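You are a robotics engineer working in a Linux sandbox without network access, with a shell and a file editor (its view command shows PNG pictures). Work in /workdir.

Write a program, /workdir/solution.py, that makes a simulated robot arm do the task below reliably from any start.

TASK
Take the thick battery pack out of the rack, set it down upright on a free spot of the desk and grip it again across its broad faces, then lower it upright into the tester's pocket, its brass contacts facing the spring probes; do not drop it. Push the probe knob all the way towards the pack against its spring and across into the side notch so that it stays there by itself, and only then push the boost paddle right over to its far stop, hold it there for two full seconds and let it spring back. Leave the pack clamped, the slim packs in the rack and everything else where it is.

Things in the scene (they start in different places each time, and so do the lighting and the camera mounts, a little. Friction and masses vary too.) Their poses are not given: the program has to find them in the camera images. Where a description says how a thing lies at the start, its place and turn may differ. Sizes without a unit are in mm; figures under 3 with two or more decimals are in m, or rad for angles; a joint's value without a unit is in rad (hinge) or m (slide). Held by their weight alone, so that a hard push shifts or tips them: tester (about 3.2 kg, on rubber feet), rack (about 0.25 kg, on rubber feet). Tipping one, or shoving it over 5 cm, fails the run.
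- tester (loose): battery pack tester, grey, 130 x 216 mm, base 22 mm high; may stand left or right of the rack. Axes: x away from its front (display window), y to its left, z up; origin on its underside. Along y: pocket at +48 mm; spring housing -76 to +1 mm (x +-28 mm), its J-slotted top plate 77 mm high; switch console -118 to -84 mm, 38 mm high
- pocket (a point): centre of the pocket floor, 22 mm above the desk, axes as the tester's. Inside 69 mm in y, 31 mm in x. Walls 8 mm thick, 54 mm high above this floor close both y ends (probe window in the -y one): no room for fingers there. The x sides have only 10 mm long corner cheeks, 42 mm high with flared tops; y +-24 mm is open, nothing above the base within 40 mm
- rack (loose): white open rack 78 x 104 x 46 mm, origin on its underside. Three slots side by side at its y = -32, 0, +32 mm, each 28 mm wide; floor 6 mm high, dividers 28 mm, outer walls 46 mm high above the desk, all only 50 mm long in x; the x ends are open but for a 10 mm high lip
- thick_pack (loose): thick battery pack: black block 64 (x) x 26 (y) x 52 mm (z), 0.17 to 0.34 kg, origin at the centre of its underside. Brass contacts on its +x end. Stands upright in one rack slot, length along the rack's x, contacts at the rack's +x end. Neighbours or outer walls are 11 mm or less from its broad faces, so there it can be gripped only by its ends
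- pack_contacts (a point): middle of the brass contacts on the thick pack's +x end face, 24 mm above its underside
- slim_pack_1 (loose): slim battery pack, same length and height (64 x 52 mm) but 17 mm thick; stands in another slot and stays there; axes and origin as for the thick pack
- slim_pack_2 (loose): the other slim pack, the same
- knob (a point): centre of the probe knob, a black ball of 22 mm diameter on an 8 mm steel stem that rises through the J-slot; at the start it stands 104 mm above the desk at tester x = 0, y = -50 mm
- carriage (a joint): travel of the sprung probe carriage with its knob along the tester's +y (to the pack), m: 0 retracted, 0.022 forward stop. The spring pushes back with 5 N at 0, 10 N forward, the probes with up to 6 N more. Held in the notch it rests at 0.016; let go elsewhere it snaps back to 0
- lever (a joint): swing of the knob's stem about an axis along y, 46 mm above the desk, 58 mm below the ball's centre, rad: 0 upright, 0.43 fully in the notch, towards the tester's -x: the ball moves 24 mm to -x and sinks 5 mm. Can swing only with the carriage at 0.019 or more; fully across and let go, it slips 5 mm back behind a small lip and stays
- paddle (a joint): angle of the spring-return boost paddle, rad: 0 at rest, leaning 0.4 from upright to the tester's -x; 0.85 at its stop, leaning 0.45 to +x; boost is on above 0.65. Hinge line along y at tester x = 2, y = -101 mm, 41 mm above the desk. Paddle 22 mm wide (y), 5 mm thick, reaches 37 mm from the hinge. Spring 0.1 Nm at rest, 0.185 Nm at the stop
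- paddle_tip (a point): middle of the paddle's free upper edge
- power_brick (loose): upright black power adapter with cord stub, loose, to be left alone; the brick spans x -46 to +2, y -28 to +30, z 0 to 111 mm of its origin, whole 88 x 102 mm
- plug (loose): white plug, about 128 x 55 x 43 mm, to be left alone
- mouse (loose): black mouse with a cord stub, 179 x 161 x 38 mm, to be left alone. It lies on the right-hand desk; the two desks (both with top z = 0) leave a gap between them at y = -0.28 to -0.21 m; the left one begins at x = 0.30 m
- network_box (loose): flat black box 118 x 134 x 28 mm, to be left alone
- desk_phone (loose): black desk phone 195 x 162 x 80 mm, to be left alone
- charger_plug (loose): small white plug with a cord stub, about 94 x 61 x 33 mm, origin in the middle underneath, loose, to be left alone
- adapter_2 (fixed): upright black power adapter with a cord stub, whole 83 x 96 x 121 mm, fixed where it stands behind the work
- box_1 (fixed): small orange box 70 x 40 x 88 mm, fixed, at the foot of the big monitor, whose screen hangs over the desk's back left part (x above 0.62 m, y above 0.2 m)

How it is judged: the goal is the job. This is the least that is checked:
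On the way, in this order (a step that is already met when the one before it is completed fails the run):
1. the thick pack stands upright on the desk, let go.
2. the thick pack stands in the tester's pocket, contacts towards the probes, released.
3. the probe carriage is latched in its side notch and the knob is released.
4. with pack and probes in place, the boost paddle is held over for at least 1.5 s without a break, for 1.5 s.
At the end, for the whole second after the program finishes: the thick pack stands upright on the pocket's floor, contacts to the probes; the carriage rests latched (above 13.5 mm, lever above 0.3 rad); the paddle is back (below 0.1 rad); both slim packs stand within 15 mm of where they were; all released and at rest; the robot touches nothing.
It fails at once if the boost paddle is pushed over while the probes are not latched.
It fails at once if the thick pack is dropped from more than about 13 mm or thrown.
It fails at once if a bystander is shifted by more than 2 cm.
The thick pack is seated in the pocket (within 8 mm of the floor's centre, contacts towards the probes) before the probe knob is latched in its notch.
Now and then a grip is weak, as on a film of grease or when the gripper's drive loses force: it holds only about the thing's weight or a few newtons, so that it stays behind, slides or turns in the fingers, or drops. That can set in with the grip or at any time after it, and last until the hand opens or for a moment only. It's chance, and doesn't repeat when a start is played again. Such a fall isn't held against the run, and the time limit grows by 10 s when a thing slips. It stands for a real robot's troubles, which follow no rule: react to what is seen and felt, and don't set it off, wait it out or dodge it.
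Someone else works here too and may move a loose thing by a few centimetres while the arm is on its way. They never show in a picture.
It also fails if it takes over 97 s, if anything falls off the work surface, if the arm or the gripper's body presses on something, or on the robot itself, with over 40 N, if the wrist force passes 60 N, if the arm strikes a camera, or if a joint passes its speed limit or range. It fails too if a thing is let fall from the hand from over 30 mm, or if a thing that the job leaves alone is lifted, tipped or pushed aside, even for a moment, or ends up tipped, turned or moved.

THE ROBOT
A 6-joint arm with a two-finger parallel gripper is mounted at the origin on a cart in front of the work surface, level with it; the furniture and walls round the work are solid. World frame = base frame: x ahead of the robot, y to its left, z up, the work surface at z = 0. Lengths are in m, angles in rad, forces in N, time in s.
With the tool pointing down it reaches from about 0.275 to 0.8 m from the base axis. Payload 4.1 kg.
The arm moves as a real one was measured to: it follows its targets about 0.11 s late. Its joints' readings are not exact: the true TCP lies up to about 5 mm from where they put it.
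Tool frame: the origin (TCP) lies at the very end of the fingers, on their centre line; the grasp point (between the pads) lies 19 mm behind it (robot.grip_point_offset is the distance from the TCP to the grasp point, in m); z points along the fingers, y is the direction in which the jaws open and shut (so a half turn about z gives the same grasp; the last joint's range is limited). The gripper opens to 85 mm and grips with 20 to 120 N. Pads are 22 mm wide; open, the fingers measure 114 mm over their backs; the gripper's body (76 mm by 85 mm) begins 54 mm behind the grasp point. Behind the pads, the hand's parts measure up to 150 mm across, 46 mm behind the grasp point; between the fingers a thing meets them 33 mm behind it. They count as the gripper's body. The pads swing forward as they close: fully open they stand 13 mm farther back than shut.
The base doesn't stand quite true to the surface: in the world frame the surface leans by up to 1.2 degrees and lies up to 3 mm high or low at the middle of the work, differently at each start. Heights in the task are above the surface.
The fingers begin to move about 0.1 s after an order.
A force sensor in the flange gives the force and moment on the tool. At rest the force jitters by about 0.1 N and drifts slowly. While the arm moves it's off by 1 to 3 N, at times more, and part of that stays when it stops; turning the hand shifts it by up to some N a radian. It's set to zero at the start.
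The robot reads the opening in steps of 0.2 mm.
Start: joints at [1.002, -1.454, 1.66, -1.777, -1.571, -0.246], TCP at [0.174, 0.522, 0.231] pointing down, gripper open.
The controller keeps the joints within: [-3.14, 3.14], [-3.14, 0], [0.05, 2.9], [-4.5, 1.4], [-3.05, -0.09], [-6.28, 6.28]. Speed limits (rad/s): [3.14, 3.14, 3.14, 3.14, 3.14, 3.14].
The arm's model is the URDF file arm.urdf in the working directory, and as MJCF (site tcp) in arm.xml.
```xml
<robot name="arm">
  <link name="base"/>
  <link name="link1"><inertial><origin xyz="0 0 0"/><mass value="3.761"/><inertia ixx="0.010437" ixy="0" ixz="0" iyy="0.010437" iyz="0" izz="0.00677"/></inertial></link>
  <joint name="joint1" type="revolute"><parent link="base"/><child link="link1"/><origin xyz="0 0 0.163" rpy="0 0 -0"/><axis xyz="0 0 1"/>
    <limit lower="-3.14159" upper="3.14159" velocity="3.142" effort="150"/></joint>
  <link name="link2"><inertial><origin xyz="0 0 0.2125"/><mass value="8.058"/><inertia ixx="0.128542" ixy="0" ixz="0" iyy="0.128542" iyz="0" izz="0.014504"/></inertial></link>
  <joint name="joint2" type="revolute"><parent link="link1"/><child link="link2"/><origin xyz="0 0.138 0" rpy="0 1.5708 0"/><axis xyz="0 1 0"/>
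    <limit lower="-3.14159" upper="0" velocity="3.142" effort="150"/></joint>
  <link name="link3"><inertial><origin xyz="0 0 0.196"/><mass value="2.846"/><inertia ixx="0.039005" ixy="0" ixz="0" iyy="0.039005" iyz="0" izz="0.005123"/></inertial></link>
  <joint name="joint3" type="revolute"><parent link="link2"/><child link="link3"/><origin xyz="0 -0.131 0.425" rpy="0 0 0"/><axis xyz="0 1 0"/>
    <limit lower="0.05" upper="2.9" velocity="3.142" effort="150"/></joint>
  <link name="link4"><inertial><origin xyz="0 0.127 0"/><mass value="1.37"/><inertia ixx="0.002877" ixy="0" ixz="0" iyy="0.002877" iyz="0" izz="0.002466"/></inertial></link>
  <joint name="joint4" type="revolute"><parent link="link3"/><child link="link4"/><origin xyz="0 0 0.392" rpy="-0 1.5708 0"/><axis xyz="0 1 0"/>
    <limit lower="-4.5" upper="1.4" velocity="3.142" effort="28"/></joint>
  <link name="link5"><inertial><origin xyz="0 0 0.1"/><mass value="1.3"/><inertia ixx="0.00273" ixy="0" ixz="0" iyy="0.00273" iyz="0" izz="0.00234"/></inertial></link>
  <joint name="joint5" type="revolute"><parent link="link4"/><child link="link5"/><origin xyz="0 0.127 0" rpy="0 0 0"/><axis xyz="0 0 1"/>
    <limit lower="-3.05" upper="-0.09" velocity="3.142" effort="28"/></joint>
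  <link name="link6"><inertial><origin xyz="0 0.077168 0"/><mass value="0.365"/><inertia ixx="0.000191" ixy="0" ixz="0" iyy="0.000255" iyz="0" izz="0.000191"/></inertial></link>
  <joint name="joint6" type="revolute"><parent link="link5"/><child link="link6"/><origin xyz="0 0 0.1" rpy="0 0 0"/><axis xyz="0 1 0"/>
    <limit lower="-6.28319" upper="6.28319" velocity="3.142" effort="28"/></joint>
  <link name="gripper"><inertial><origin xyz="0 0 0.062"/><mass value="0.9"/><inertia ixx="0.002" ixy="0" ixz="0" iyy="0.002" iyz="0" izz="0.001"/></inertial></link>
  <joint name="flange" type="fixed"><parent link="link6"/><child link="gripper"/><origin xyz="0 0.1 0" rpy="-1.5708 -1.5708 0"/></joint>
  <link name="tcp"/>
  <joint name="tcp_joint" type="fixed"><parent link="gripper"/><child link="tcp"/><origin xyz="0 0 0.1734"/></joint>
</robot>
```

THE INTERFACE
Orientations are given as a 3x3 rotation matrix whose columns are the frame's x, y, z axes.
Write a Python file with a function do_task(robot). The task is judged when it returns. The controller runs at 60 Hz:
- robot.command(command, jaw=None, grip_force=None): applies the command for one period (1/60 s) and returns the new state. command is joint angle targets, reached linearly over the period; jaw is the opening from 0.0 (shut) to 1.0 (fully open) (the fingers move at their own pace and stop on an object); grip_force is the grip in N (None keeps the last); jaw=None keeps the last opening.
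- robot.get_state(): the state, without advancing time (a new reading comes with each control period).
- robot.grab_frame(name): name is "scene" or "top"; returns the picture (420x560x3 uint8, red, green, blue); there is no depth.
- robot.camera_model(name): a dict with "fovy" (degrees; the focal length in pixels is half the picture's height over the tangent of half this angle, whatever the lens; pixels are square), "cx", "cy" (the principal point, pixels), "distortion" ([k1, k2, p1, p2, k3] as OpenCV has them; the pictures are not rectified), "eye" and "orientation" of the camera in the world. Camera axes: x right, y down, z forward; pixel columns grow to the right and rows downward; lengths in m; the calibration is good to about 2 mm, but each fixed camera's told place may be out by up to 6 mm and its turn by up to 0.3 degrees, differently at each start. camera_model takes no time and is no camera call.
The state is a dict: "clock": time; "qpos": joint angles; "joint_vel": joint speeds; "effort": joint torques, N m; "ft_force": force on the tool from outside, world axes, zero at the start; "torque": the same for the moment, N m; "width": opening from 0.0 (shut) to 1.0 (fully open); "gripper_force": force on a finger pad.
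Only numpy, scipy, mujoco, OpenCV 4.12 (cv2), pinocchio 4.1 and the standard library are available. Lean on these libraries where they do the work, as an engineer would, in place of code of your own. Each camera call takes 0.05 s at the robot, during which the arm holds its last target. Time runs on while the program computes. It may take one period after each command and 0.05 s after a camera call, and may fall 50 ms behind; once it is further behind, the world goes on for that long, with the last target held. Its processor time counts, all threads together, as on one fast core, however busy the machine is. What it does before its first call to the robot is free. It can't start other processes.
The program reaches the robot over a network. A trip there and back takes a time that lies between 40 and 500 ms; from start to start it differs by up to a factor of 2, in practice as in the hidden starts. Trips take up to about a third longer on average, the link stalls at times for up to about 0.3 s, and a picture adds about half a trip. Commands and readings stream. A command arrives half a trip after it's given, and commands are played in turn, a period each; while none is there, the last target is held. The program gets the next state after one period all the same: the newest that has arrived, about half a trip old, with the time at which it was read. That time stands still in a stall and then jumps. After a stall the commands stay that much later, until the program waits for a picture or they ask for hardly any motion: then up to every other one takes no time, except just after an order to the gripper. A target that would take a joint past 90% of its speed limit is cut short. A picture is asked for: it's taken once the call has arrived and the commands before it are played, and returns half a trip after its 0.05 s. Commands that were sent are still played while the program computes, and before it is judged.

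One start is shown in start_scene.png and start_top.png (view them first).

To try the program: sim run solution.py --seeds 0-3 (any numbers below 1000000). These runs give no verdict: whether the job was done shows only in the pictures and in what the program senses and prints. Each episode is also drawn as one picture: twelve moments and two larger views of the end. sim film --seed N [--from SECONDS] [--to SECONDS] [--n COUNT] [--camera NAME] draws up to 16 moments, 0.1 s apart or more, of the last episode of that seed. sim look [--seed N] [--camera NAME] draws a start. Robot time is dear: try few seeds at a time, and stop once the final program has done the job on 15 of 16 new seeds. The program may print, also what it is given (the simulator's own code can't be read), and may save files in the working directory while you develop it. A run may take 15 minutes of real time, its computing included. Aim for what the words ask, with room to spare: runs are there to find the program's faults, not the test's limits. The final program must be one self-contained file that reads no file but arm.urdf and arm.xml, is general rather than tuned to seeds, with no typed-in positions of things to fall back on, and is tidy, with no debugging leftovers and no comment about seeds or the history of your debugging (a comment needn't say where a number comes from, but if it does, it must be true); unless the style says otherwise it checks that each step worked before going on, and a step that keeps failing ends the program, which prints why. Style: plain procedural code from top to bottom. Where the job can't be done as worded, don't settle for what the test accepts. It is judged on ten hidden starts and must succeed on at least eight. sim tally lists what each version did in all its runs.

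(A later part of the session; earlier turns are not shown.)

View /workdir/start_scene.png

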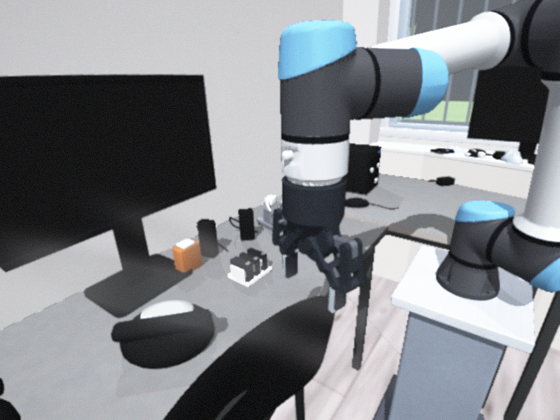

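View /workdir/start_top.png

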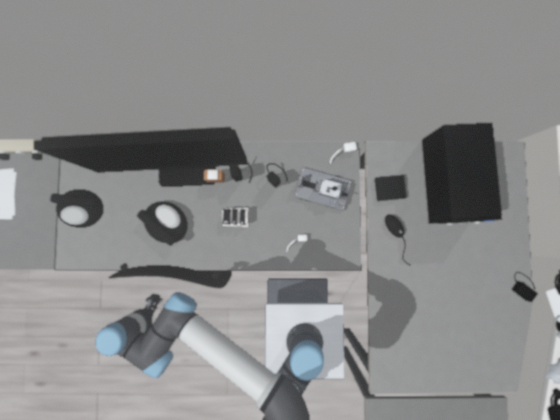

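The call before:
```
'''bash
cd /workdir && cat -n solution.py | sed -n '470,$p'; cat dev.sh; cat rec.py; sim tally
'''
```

```text
   470	def side_force(change):
   471	    """Level force on the fingertips, from the moment, which is much steadier than the force reading."""
   472	    return np.array([-change[4], change[3], 0.0]) / WRIST_TO_TCP
   473	
   474	
   475	def creep(arm, path, stop):
   476	    """Follow the TCP positions of `path`, a period each, until stop() holds. Tells whether it did.
   477	
   478	    While the link stalls, and for as long again, the arm waits, so that it never runs on blindly.
   479	    """
   480	    pause = 0
   481	    for position in chain(path, [None] * int(0.2 * RATE)):
   482	        while True:
   483	            moving = pause <= 2 and position is not None
   484	            fresh = tick(arm, np.r_[position, arm.hand[3:]] if moving else None)
   485	            pause = max(pause - 1, 0) if fresh else pause + 1
   486	            check_held(arm)
   487	            if fresh and stop():
   488	                return True
   489	            if moving or position is None:
   490	                break
   491	    return False
   492	
   493	
   494	def line(start, end, speed):
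   495	    return list(np.linspace(start, end, int(np.linalg.norm(end - start) / speed * RATE) + 2)[1:])
   496	
   497	
   498	def feel_down(arm, legs, limit=3.5):
   499	    """Go down through (height, speed) legs until something is touched, and ease off at once.
   500	
   501	    Returns None, or the TCP height at the touch and the load that it caused.
   502	    """
   503	    rest = rest_load(arm)
   504	    path = [arm.hand[:3]]
   505	    for z, speed in legs:
   506	        if z < path[-1][2]:
   507	            path += line(path[-1], np.r_[arm.hand[:2], z], speed)
   508	
   509	    def touched():
   510	        change = load(arm.states[-2:]) - rest
   511	        return change[2] > limit + (2 if arm.held_width else 0) or np.linalg.norm(side_force(change)) > limit
   512	
   513	    if not creep(arm, path, touched):
   514	        return None
   515	    z, first = tcp_now(arm)[2], len(arm.states) - 1
   516	    for position in np.linspace(arm.hand[:3], np.r_[arm.hand[:2], z], 3)[1:]:
   517	        tick(arm, np.r_[position, arm.hand[3:]])
   518	    hold(arm, 0.25)
   519	    hardest = sorted(arm.states[first:], key=lambda state: np.linalg.norm(state["ft_force"] - rest[:3]))[-7:]
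   520	    print("touch", round(z, 4), load(hardest) - rest)
   521	    return SimpleNamespace(z=z, load=load(hardest) - rest)
   522	
   523	
   524	def leaning(arm, rest, path, force):
   525	    """The same path, raised or lowered as it goes so that the hand presses down with about `force`."""
   526	    sunk = 0.0
   527	    for position in path:
   528	        pressing = (load(arm.states[-3:]) - rest)[2]
   529	        sunk = np.clip(sunk + 0.2 * MM / RATE * (force - pressing), -2 * MM, 4 * MM)
   530	        yield position - sunk * UP
   531	
   532	
   533	def resistance(states, rest, direction):
   534	    change = load(states) - rest
   535	    return -(side_force(change) + change[2] * UP) @ direction
   536	
   537	
   538	def push_to_stop(arm, rest, path, direction, spring):
   539	    """Follow a path until the force against `direction` rises sharply above `spring`. Tells whether it did."""
   540	    def at_stop():
   541	        now, earlier = arm.states[-3:], arm.states[-13:-10]
   542	        gone = (tcp_pose(now[1]["qpos"])[0] - tcp_pose(earlier[1]["qpos"])[0]) @ direction
   543	        force = resistance(now, rest, direction)
   544	        return force > spring + 10 or force > max(spring, resistance(earlier, rest, direction)) + 0.6 + gone / MM
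   545	
   546	    return creep(arm, path, at_stop)
   547	
   548	
   549	def lift(arm):
   550	    """Lift the gripped pack to travel height; should the pads go slack on the way, put it back."""
   551	    def slack():
   552	        return arm.states[-1]["gripper_force"] < 0.5 * arm.force
   553	
   554	    start = arm.hand[:3]
   555	    move(arm, start + 30 * MM * UP, speed=0.11, stop=slack)
   556	    if not slack():
   557	        move(arm, np.r_[start[:2], TRAVEL_Z], speed=0.4, stop=slack)
   558	    hold(arm, 0.05)
   559	    if slack():
   560	        hold(arm, 0.15)
   561	        check_held(arm)
   562	        move(arm, np.r_[start[:2], min(arm.hand[2], start[2] + GRIP_DEPTH + 5 * MM)])
   563	        feel_down(arm, [(start[2], FEEL_SPEED)])
   564	        open_jaw(arm, min(arm.held_width + 30 * MM, FULL_OPENING))
   565	        raise Setback("the grip went weak")
   566	
   567	
   568	# ---------------------------------------------------------------- finding things
   569	
   570	def look(arm, world):
   571	    """Draw the hand back to the desk's front edge, take both pictures and find the tester."""
   572	    rise(arm)
   573	    aside = np.clip(arm.hand[1] + (0.1 if arm.hand[1] < 0.2 else -0.22 if holding(arm) else -0.1), -0.05, 0.3)
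   574	    move(arm, [0.36 if holding(arm) else 0.31, aside, TRAVEL_Z + 0.02], speed=0.35 if holding(arm) else 0.6)
   575	    settle(arm)
   576	    world.top_image = grey(arm.robot.grab_frame("top"))
   577	    world.scene_image = grey(arm.robot.grab_frame("scene"))
   578	    world.plan = plan_view(world.top, world.top_image, 0.055)
   579	    find_tester(world)
   580	
   581	
   582	def find_tester(world):
   583	    model = tester_model(world.loaded, world.latched)
   584	    if world.tester is None:
   585	        pose = search(world.plan, model, np.radians(np.arange(-180, 180, 10)))
   586	    else:
   587	        pose = search(world.plan, model, world.tester.pose[2] + np.radians(np.arange(-24, 25, 6)), world.tester.pose)
   588	    found = fit(world.top, world.top_image, model, pose, margin=2)
   589	    print("tester", found.pose, round(found.explained, 2), round(found.misfit, 2))
   590	    if found.explained < 0.5:
   591	        raise Setback("the tester is not to be seen")
   592	    world.tester = found
   593	
   594	
   595	def second_opinion(world, fits):
   596	    """Of several fits to the top picture, the one that both cameras together like best."""
   597	    reach, matches, misfits = 8, [], []
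   598	    for found in fits:
   599	        rows, cols = area = window(world.scene, found.model, found.pose, 2)
   600	        sketch = render(world.scene, found.model, found.pose, area, typical_shades(found.model))
   601	        around = world.scene_image[rows.start - reach:rows.stop + reach, cols.start - reach:cols.stop + reach]
   602	        _, match, _, at = cv2.minMaxLoc(cv2.matchTemplate(around, sketch, cv2.TM_CCOEFF_NORMED))
   603	        shifted = SimpleNamespace(**vars(world.scene))
   604	        shifted.K = shifted.K + np.c_[np.zeros((3, 2)), [at[0] - reach, at[1] - reach, 0]]
   605	        matches.append(match)
   606	        misfits.append(fit(shifted, world.scene_image, found.model, found.pose, 5, found.margin).misfit)
   607	    in_sight = max(matches) > 0.6
   608	    print("opinions", np.round([f.misfit for f in fits], 2), np.round(misfits, 2), np.round(matches, 2))
   609	    return fits[np.argmin(np.log([found.misfit for found in fits]) + in_sight * np.log(misfits))]
   610	
   611	
   612	def find_rack(world):
   613	    """Find the rack, which way round it stands, and the slot with the thick pack."""
   614	    pose = search(world.plan, rack_model(None), np.radians(np.arange(-90, 90, 7.5)))
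   615	    ways = [[fit(world.top, world.top_image, rack_model(slot), pose + [0, 0, turn], 5, 0) for slot in (-1, 0, 1)]
   616	            for turn in (0, np.pi)]
   617	    fits = min(ways, key=lambda way: min(found.misfit for found in way))
   618	    best = second_opinion(world, fits)
   619	    rack = fit(world.top, world.top_image, best.model, best.pose)
   620	    if rack.explained < 0.55:
   621	        raise Setback("the rack is not to be seen")
   622	    world.rack, world.slot = rack, [found is best for found in fits].index(True) - 1
   623	    world.black, world.desk = rack.shade["pack"], rack.shade["desk"]
   624	    world.first_image = world.top_image
   625	    print("rack", rack.pose, world.slot, round(rack.explained, 2))
   626	
   627	
   628	def lightness(world, plan):
   629	    """0 where it is as dark as the packs, 1 where it is as light as the desk."""
   630	    return np.float32((plan - world.black) / (world.desk - world.black))
   631	
   632	
   633	def still_in_rack(world):
   634	    """Follow the rack, should it have been moved, and tell whether the thick pack is in its slot."""
   635	    models = [rack_model(world.slot, emptied) for emptied in (False, True)]
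   636	    yaws = world.rack.pose[2] + np.radians(np.arange(-30, 31, 7.5))
   637	    fits = [fit(world.top, world.top_image, model, search(world.plan, model, yaws, world.rack.pose)) for model in models]
   638	    world.rack = max(fits, key=lambda found: found.explained)
   639	    print("in rack?", world.rack.pose, [round(f.explained, 2) for f in fits])
   640	    return world.rack is fits[0]
   641	
   642	
   643	def find_free_spot(world, leaning_over=None):
   644	    """A clear place on the left-hand desk, seen by both cameras, with a short way to and from it.
   645	
   646	    For turning a fallen pack over, the hand needs more room to the left and right.
   647	    """
   648	    def clearance(blocked, stretch=1.0):
   649	        return distance_transform_edt(~blocked, sampling=(CELL / stretch, CELL))
   650	
   651	    def edges(plan):
   652	        return cv2.morphologyEx(cv2.GaussianBlur(plan, (0, 0), 0.7), cv2.MORPH_GRADIENT, np.ones((3, 3)))
   653	
   654	    x, y = map_cells()
   655	    usable = (x > 0.39) & (np.hypot(x, y) < 0.68) & (y > -0.14) & (y < 0.45) & ((x < 0.52) | (y < 0.1))
   656	    plan, side = plan_view(world.top, world.top_image, 0), plan_view(world.scene, world.scene_image, 0.02)
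   657	    desk, side_desk = np.median(plan[usable]), np.median(side[usable])
   658	    cords = np.maximum(*(cv2.morphologyEx(plan, kind, np.ones((7, 7))) for kind in (cv2.MORPH_BLACKHAT, cv2.MORPH_TOPHAT)))
   659	    things = (lightness(world, plan) < 0.25) | (plan > 1.15 * desk) | (cords > 0.12 * desk)
   660	    if leaning_over is not None:
   661	        things &= clearance(footprint(leaning_over)) > 15 * MM
   662	    room = clearance(things | footprint(world.tester) | footprint(world.rack), 1.0 if leaning_over is None else 1.5)
   663	    hidden = (edges(side) > 0.15 * side_desk) | (side < 0.5 * side_desk)
   664	    ways = sum(np.hypot(x - thing.pose[0], y - thing.pose[1]) for thing in (leaning_over or world.rack, world.tester))
   665	    merit = (np.minimum(room, 0.105) + 0.3 * np.minimum(clearance(edges(plan) > 0.07 * desk), 0.05)
   666	             + 0.3 * np.minimum(clearance(hidden), 0.04) - 0.04 * ways)
   667	    merit[~usable | (room < 0.06)] = -np.inf
   668	    best = merit.argmax()
   669	    print("spot", x.flat[best].round(3), y.flat[best].round(3), room.flat[best].round(3))
   670	    if merit.flat[best] == -np.inf:
   671	        raise Setback("there is no free spot on the desk")
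   672	    return for_arm(world, [x.flat[best], y.flat[best], 0])[:2]
   673	
   674	
   675	def fit_pack(world, posture, near, radius, yaws, taken):
   676	    """The best fit of a pack on the desk. Shadows would mislead the search, so the lighter shades are cut off."""
   677	    model, fits = resting_pack_model(posture), []
   678	    for cut in (0.33, 0.7):
   679	        plan = np.where(taken, np.float32(cut), np.clip(lightness(world, world.plan), -0.2, cut))
   680	        ceiling = TYPICAL_SHADE["pack"] + cut * (TYPICAL_SHADE["desk"] - TYPICAL_SHADE["pack"])
   681	        fits.append(fit(world.top, world.top_image, model, search(plan, model, yaws, near, radius, ceiling), margin=3))
   682	    return min(fits, key=lambda found: found.misfit)
   683	
   684	
   685	def shows_tag(world, found):
   686	    return lightness(world, found.shade["tag"]) > lightness(world, found.shade["pack"]) + 0.3
   687	
   688	
   689	def find_pack(arm, world):
   690	    """The pack on the desk, or None. It is looked for standing as it was put down, else in any posture."""
   691	    black_things = lightness(world, plan_view(world.top, world.first_image, 0.055)) < 0.2
   692	    x, y = map_cells()
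   693	    hand = unproject(world.top, project(world.top, arm.hand[:3] + 0.08 * UP), 0.055)[0]
   694	    taken = (distance_transform_edt(~black_things) < 3) | footprint(world.tester) | footprint(world.rack)
   695	    taken |= (x < 0.31) | (np.hypot(x - hand[0], y - hand[1]) < 0.09)
   696	
   697	    def plausible(found, least):
   698	        return (found.explained > least and lightness(world, found.shade["pack"]) < 0.5
   699	                and taken[footprint(found)].mean() < 0.3 and (found.model.posture[2, 2] < 0.5 or shows_tag(world, found)))
   700	
   701	    if world.put_at is not None:
   702	        found = fit_pack(world, POSTURES[0], world.put_at, 0.06, world.put_at[2] + np.radians(np.arange(-40, 41, 8)), taken)
   703	        print("pack", found.pose, round(found.explained, 2), round(found.misfit, 2), {k: round(v) for k, v in found.shade.items()})
   704	        if plausible(found, 0.87):
   705	            return found
   706	        world.put_at = None
   707	    fits = []
   708	    for posture in POSTURES:
   709	        found = fit_pack(world, posture, arm.held_at, 0.13, np.radians(np.arange(-180, 180, 12)), taken)
   710	        fits += [found, fit_pack(world, posture, found.pose, 0.025, [found.pose[2] + np.pi], taken)]
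   711	    for i, found in enumerate(fits):
   712	        if found.explained > 0.7: print("fallen?", i // 2, found.pose, round(found.explained, 2), round(found.misfit, 2), plausible(found, 0.8))
   713	    fits = [found for found in fits if plausible(found, 0.8)]
   714	    return second_opinion(world, fits) if fits else None
   715	
   716	
   717	def seen_in_pocket(world):
   718	    """Whether the pack's tag shows where it does when the pack stands in the pocket the right way round."""
   719	    return shows_tag(world, fit(world.top, world.top_image, tester_model(loaded=True), world.tester.pose))
   720	
   721	
   722	def find_knob(world):
   723	    """The lever's angle and the carriage's travel: the place along the J-slot where the black ball shows."""
   724	    def shade(place):
   725	        pixel = project(world.top, to_world(world.tester.pose, *ball_position(*place)))[0]
   726	        return cv2.getRectSubPix(world.top_image, (4, 4), tuple(pixel)).mean()
   727	
   728	    places = (KNOB_AT_REST, (0.18, 19 * MM), KNOB_LATCHED)
   729	    print("knob", [round(shade(p)) for p in places])
   730	    return min(places, key=shade)
   731	
   732	
   733	def sight_cap(arm, world):
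   734	    """Compare where the arm says its blue wrist cap is with where the top camera sees it."""
   735	    cap = tcp_now(arm) + CAP_HEIGHT * UP
   736	    corner = np.int32(project(world.top, cap)[0]) - 26
   737	    crop = arm.robot.grab_frame("top")[corner[1]:corner[1] + 53, corner[0]:corner[0] + 53].astype(np.float32)
< truncated lines 269-455 >
...	    check_unmoved(arm, world, pack, "pack")
   925	    place, facing = for_arm(world, pack.pose)[:2], pack.pose[2]
   926	    put_at, world.put_at = world.put_at, None
   927	    if put_at is not None and world.centred: print("pack error", (put_at[:2] - place) @ rot_z(put_at[2])[:2, :2], facing - put_at[2])
   928	    if put_at is not None and world.centred and np.linalg.norm(put_at[:2] - place) < 8 * MM and abs(facing - put_at[2]) < 0.08:
   929	        # It stands where the fingers left it, centred lengthwise: one more tie between camera and arm.
   930	        facing, along = put_at[2], rot_z(put_at[2])[:2, 0]
   931	        seen = levelled(world, to_world(pack.pose, 0, 0, 0))
   932	        world.sightings.append((along @ offset_terms(seen), along @ (put_at - seen)[:2]))
   933	        place += along * (along @ (put_at[:2] - place))
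   934	    move(arm, np.r_[place, arm.hand[2] - 10 * MM], nearest_turn(facing + np.pi / 2, arm.hand[3], np.pi))
   935	    grip_from_above(arm, touch_top(arm, world, PACK_HEIGHT), PACK_HEIGHT, PACK_WIDTH, 60)
   936	    world.contacts = facing - arm.hand[3]
   937	    lift(arm)
   938	
   939	
   940	def insert(arm, world):
   941	    """Lower the held pack into the pocket, stepping aside from whatever it touches. Tells whether it went in."""
   942	    pose = world.tester.pose
   943	    axes = rot_z(pose[2])
   944	    level, doubt = surface(world, to_world(pose, 0, POCKET_Y, 0))
   945	    floor, cheeks, walls = level + arm.hang + np.array([POCKET_FLOOR, CHEEK_TOP, WALL_TOP])
   946	    clear = arm.hang + WALL_TOP + GRIP_DEPTH
   947	    hover(arm, for_arm(world, pose, 0, POCKET_Y, clear + 4 * MM), nearest_turn(pose[2] - np.pi / 2 - world.contacts, MIDDLE_YAW))
   948	    sight_cap(arm, world)
   949	    check_unmoved(arm, world, world.tester, "tester")
   950	    move(arm, for_arm(world, pose, 0, POCKET_Y, clear - 6 * MM))
   951	    legs = [(walls + doubt, FEEL_SPEED), (walls - doubt, 12 * MM), (floor + doubt, FEEL_SPEED), (floor - doubt - 5 * MM, TOUCH_SPEED)]
   952	    for _ in range(5):
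   953	        touch = feel_down(arm, legs)
   954	        if touch is None:
   955	            return False
   956	        force, moment = touch.load[:3] @ axes, touch.load[3:] @ axes
   957	        from_below = force[2] > np.hypot(force[0], force[1])
   958	        if from_below and touch.z < floor + 10 * MM:
   959	            open_jaw(arm, 44 * MM)
   960	            return True
   961	        if from_below and touch.z < cheeks - 10 * MM:
   962	            return False    # it has slid or turned in the fingers
   963	        if from_below and touch.z > (cheeks + walls) / 2:
   964	            end = np.sign(moment[0] - (WRIST_TO_TCP + arm.hang) * force[1])
   965	            aside = [0, -3 * MM * end, 0]
   966	        else:
   967	            aside = np.r_[force[:2], 0] / np.hypot(force[0], force[1]) * 2 * MM
   968	        print("aside", aside, force, moment)
   969	        shift(arm, 3 * MM * UP)
   970	        check_unmoved(arm, world, world.tester, "tester")
   971	        shift(arm, axes @ aside)
   972	    return False
   973	
   974	
   975	def check_seated(arm, world, sure):
   976	    """Touch the top of the pack in the pocket: it must be as low as the pocket's floor lets it be."""
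   977	    above = for_arm(world, world.tester.pose, 0, POCKET_Y, 0.09 if sure else 0.125)
   978	    if sure:
   979	        shift(arm, (above[2] - arm.hand[2]) * UP)
   980	    else:
   981	        hover(arm, above, nearest_turn(world.tester.pose[2], MIDDLE_YAW, np.pi))
   982	    open_jaw(arm, 0)
   983	    touch_top(arm, world, POCKET_FLOOR + PACK_HEIGHT, sure)
   984	    world.loaded = True
   985	
   986	
   987	def load_tester(arm, world):
   988	    """Bring the pack into the pocket, from wherever it has got to."""
   989	    if world.rack is None:
   990	        find_rack(world)
   991	    if not holding(arm) and still_in_rack(world):
   992	        world.spot = find_free_spot(world)
   993	        take_from_rack(arm, world)
   994	    if holding(arm) and arm.held_width > PACK_HEIGHT:
   995	        stand_on_desk(arm, world, world.spot)
   996	        look(arm, world)
   997	        still_in_rack(world)
   998	    if not holding(arm):
   999	        pack = find_pack(arm, world)
  1000	        if pack is None and seen_in_pocket(world):
  1001	            return check_seated(arm, world, sure=False)
  1002	        if pack is None:
  1003	            raise Setback("the pack is not to be seen on the desk, in the rack or in the pocket")
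  1004	        if pack.model.posture[2, 2] < 0.5:
  1005	            turn_over(arm, world, pack)
  1006	            raise Setback("the pack had fallen over")
  1007	        grip_across(arm, world, pack)
  1008	    if not insert(arm, world):
  1009	        stand_on_desk(arm, world, find_free_spot(world))
  1010	        raise Setback("the pack did not go into the pocket")
  1011	    check_seated(arm, world, sure=True)
  1012	
  1013	
  1014	def work_knob(arm, world, lever, carriage):
  1015	    """Grip the ball, push it to its stop, swing it across and ease it back. Tells whether it was felt to catch."""
  1016	    pose = world.tester.pose
  1017	    axes = rot_z(pose[2])
  1018	    across, forward, _ = axes.T
  1019	    # The hand stands a little ahead of the ball, so that closing pushes it along, not against its back stop.
  1020	    place = for_arm(world, pose, *ball_position(lever, carriage + 3 * MM)) - 11 * MM * UP
  1021	    set_jaw(arm, 48 * MM)
  1022	    hover(arm, place + 28 * MM * UP, nearest_turn(pose[2] + np.pi / 2, MIDDLE_YAW, np.pi))
  1023	    check_unmoved(arm, world, world.tester, "tester")
  1024	    if feel_down(arm, [(place[2] + 8 * MM, FEEL_SPEED), (place[2], 40 * MM)]):
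  1025	        raise Setback("the fingers landed on the knob")
  1026	    rest = rest_load(arm)
  1027	    grip(arm, KNOB_GRIP, 50)
  1028	
  1029	    # The spring is about as strong as the tester's hold on the desk, so the hand leans on the tester meanwhile.
  1030	    near_stop = place + max(16 * MM - carriage, 0) * forward
  1031	    path = line(place, near_stop, 20 * MM) + line(near_stop, place + (28 * MM - carriage) * forward, 4 * MM)
  1032	    stopped = push_to_stop(arm, rest, leaning(arm, rest, path, LEAN), forward, spring=14)
  1033	    print("knob stop", stopped, (arm.hand[:3] - place) @ forward, resistance(arm.states[-3:], rest, forward), (load(arm.states[-3:]) - rest)[2])
  1034	    front = tcp_now(arm)
  1035	    if (arm.hand[:3] - near_stop) @ forward > 0:
  1036	        shift(arm, -1.2 * MM * forward)
  1037	        pushing, start = rest_load(arm), arm.hand[:3]
  1038	        angles = np.r_[np.arange(lever, NOTCH_ANGLE, 0.4 / RATE), np.arange(NOTCH_ANGLE, NOTCH_ANGLE + 0.13, 0.09 / RATE)]
  1039	        arc = [start + axes @ (ball_position(angle, 0) - ball_position(lever, 0)) for angle in angles]
  1040	        creep(arm, leaning(arm, rest, arc, 0.7 * LEAN), lambda: resistance(arm.states[-2:], pushing, -across) > 3.5)
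  1041	        print("swing", (start - arm.hand[:3]) @ across)
  1042	        shift(arm, 0.5 * MM * across)
  1043	    back = line(arm.hand[:3], arm.hand[:3] - 28 * MM * forward, 10 * MM)
  1044	    creep(arm, leaning(arm, rest, back, 0.3 * LEAN), lambda: resistance(arm.states[-2:], rest, forward) < 6)
  1045	    eased = (front - tcp_now(arm)) @ forward
  1046	    print("eased", eased)
  1047	    open_jaw(arm, 48 * MM)
  1048	    return 4.5 * MM < eased < 11 * MM
  1049	
  1050	
  1051	def latch_probes(arm, world):
  1052	    """Put the knob into its notch, unless it has been felt to catch there and is seen to have stayed."""
  1053	    if not (world.latched and find_knob(world) == KNOB_LATCHED):
  1054	        world.latched = False
  1055	        world.latched = work_knob(arm, world, *find_knob(world))
  1056	        look(arm, world)
  1057	        if not (world.latched and find_knob(world) == KNOB_LATCHED):
  1058	            raise Setback("the knob did not stay in its notch")
  1059	
  1060	
  1061	def boost(arm, world):
  1062	    """Push the paddle to its stop with the side of the shut fingers, hold it there and let it back."""
  1063	    latch_probes(arm, world)
  1064	    pose = world.tester.pose
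  1065	    across = rot_z(pose[2])[:, 0]
  1066	    place = for_arm(world, pose, -34 * MM, PADDLE_Y, 69 * MM)
  1067	    set_jaw(arm, 0)
  1068	    hover(arm, place + 55 * MM * UP, nearest_turn(pose[2] + np.pi / 2, MIDDLE_YAW, np.pi))
  1069	    check_unmoved(arm, world, world.tester, "tester")
  1070	    move(arm, place + 13 * MM * UP)
  1071	    if feel_down(arm, [(place[2], FEEL_SPEED)]):
  1072	        raise Setback("the fingers landed on the paddle")
  1073	    rest = rest_load(arm)
  1074	
  1075	    # Past upright the fingers follow the paddle downwards, which presses the tester to the desk instead of turning it.
  1076	    upright = place + 26 * MM * across - MM * UP
  1077	    slope, face = (np.cos(angle) * across - np.sin(angle) * UP for angle in (0.65, PADDLE_LEAN))
  1078	    at_stop = not creep(arm, line(place, upright, 25 * MM), lambda: resistance(arm.states[-2:], rest, across) > 14)
  1079	    at_stop = at_stop and push_to_stop(arm, rest, line(upright, upright + 16 * MM * slope, 4 * MM), face, spring=7)
  1080	    first = len(arm.states)
  1081	    print("paddle stop", at_stop, (arm.hand[:3] - upright) @ slope, resistance(arm.states[-3:], rest, face))
  1082	    hold(arm, HOLD_TIME)
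  1083	    forces = [resistance([state], rest, face) for state in arm.states[first:]]
  1084	    print("hold", min(forces), max(forces))
  1085	    move(arm, place, speed=0.08)
  1086	    if not at_stop or min(forces) < 6:
  1087	        raise Setback("the paddle was not held at its stop")
  1088	
  1089	
  1090	def back_off(arm):
  1091	    """After a setback: let go of anything but a well-held pack and rise clear."""
  1092	    hold(arm, 0.2)
  1093	    if not holding(arm):
  1094	        arm.held_width = None
  1095	        if opening(arm) > 10 * MM:
  1096	            open_jaw(arm, min(opening(arm) + 20 * MM, FULL_OPENING))
  1097	    rise(arm, speed=0.25)
  1098	
  1099	
  1100	def persist(arm, world, step, tries):
  1101	    """Try a step until it works, with a fresh look after each setback. Tells whether it did."""
  1102	    for attempt in range(tries):
  1103	        try:
  1104	            if attempt:
  1105	                back_off(arm)
  1106	                look(arm, world)
  1107	            step(arm, world)
  1108	            return True
  1109	        except Setback as setback:
  1110	            print(f"Setback in {step.__name__}: {setback}.")
  1111	    print(f"Giving up: {step.__name__} failed {tries} times.")
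  1112	    return False
  1113	
  1114	
  1115	def do_task(robot):
  1116	    arm = connect(robot)
  1117	    world = SimpleNamespace(top=make_camera(robot.camera_model("top"), 1.0, 0.56),
  1118	                            scene=make_camera(robot.camera_model("scene"), 0.7, 0.0),
  1119	                            tester=None, rack=None, touches=[], sightings=[], put_at=None, loaded=False, latched=False)
  1120	    rise(arm, 0.25)
  1121	    for step, tries in ((look, 2), (load_tester, 7), (latch_probes, 4), (boost, 3), (look, 2)):
  1122	        if not persist(arm, world, step, tries):
  1123	            return
  1124	    find_knob(world)
  1125	    print("Done.")
cat solution.py rec.py > dev.py; echo "$3" >> dev.py; sim run dev.py --seeds $1 | sed "s/np.float64//g" > last.txt; cat last.txt >> all.txt
grep -v -e 'drawn' -e printed last.txt | cut -c1-${2:-170}

# ---- development recorder ----
_inner = do_task
STOP_AT = 96
DROP = None
def do_task(robot):
    import pickle, os, traceback, builtins
    out = {'cams': {n: robot.camera_model(n) for n in ('scene', 'top')}, 'log': [], 'shots': [], 'notes': []}
    F = {'g': False, 'n': 0, 't': 0, 'at': None}
    class Tap:
        grip_point_offset = robot.grip_point_offset
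        def command(self, q, jaw=None, grip_force=None):
            st = robot.get_state(); t = st['clock']
            g = st['gripper_force'] > 15 and st['width'] > 0.1
            if g and not F['g']: F['n'] += 1; F['t'] = t
            F['g'] = g
            if DROP and F['at'] is None and F['n'] == DROP[0] and g and t > F['t'] + DROP[1]: F['at'] = t; F['w'] = st['width']; note('FORCED DROP')
            if F['at'] is not None and t < F['at'] + DROP[2]: jaw = min(1, F['w'] + DROP[3] / 85)
            s = robot.command(q, jaw, grip_force)
            if s['clock'] > STOP_AT: raise KeyboardInterrupt
            out['log'].append((np.array(q), jaw, grip_force, s)); return s
        def get_state(self): return robot.get_state()
        def camera_model(self, n): return robot.camera_model(n)
        def grab_frame(self, n):
            im = robot.grab_frame(n); out['shots'].append((n, im, robot.get_state(), len(out['log']))); return im
    def note(*a):
        t = robot.get_state()['clock']; out['notes'].append((t, ' '.join(map(str, a)))); builtins.print('%5.1f' % t, *a)
    np.set_printoptions(precision=4, suppress=True, linewidth=200)
    globals()['print'] = note
    try: _inner(Tap())
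    except KeyboardInterrupt: pass
    except Exception: builtins.print(traceback.format_exc())
    key = 'data/r%d.pkl' % (int(abs(out['cams']['top']['eye'][0]) * 1e7) % 100000)
    pickle.dump(out, open(key, 'wb')); builtins.print(key)
version 1, probe.py: 1 runs, on seeds 0; peak wrist force 0 N, highest fall 0 mm, largest shift of a thing to be left alone 0 mm
version 2, probe.py: 2 runs, on seeds 0-1; peak wrist force 2 N, highest fall 0 mm, largest shift of a thing to be left alone 0 mm
version 3, snap.py: 24 runs, on seeds 0-23; peak wrist force 0 N, highest fall 0 mm, largest shift of a thing to be left alone 0 mm
version 4, exp.py: 1 runs, on seeds 1; peak wrist force 22 N, highest fall 0 mm, largest shift of a thing to be left alone 0 mm
version 5, dev.py: 2 runs, on seeds 0-1; peak wrist force 44 N, highest fall 0 mm, largest shift of a thing to be left alone 0 mm
version 6, dev.py: 2 runs, on seeds 1-2; peak wrist force 26 N, highest fall 0 mm, largest shift of a thing to be left alone 0 mm
version 7, dev.py: 3 runs, on seeds 2,20,23; peak wrist force 23 N, highest fall 0 mm, largest shift of a thing to be left alone 0 mm
version 8, dev.py: 4 runs, on seeds 3-5,23; peak wrist force 28 N, highest fall 0 mm, largest shift of a thing to be left alone 0 mm
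version 9, dev.py: 2 runs, on seeds 4-5; peak wrist force 55 N, highest fall 90 mm, largest shift of a thing to be left alone 0 mm
version 10, dev.py: 1 runs, on seeds 5; peak wrist force 28 N, highest fall 100 mm, largest shift of a thing to be left alone 0 mm
version 11, dev.py: 2 runs, on seeds 6-7; peak wrist force 52 N, highest fall 108 mm, largest shift of a thing to be left alone 4 mm
version 12, dev.py: 2 runs, on seeds 6-7; peak wrist force 31 N, highest fall 0 mm, largest shift of a thing to be left alone 0 mm
The program as it stands hasn't run.
```

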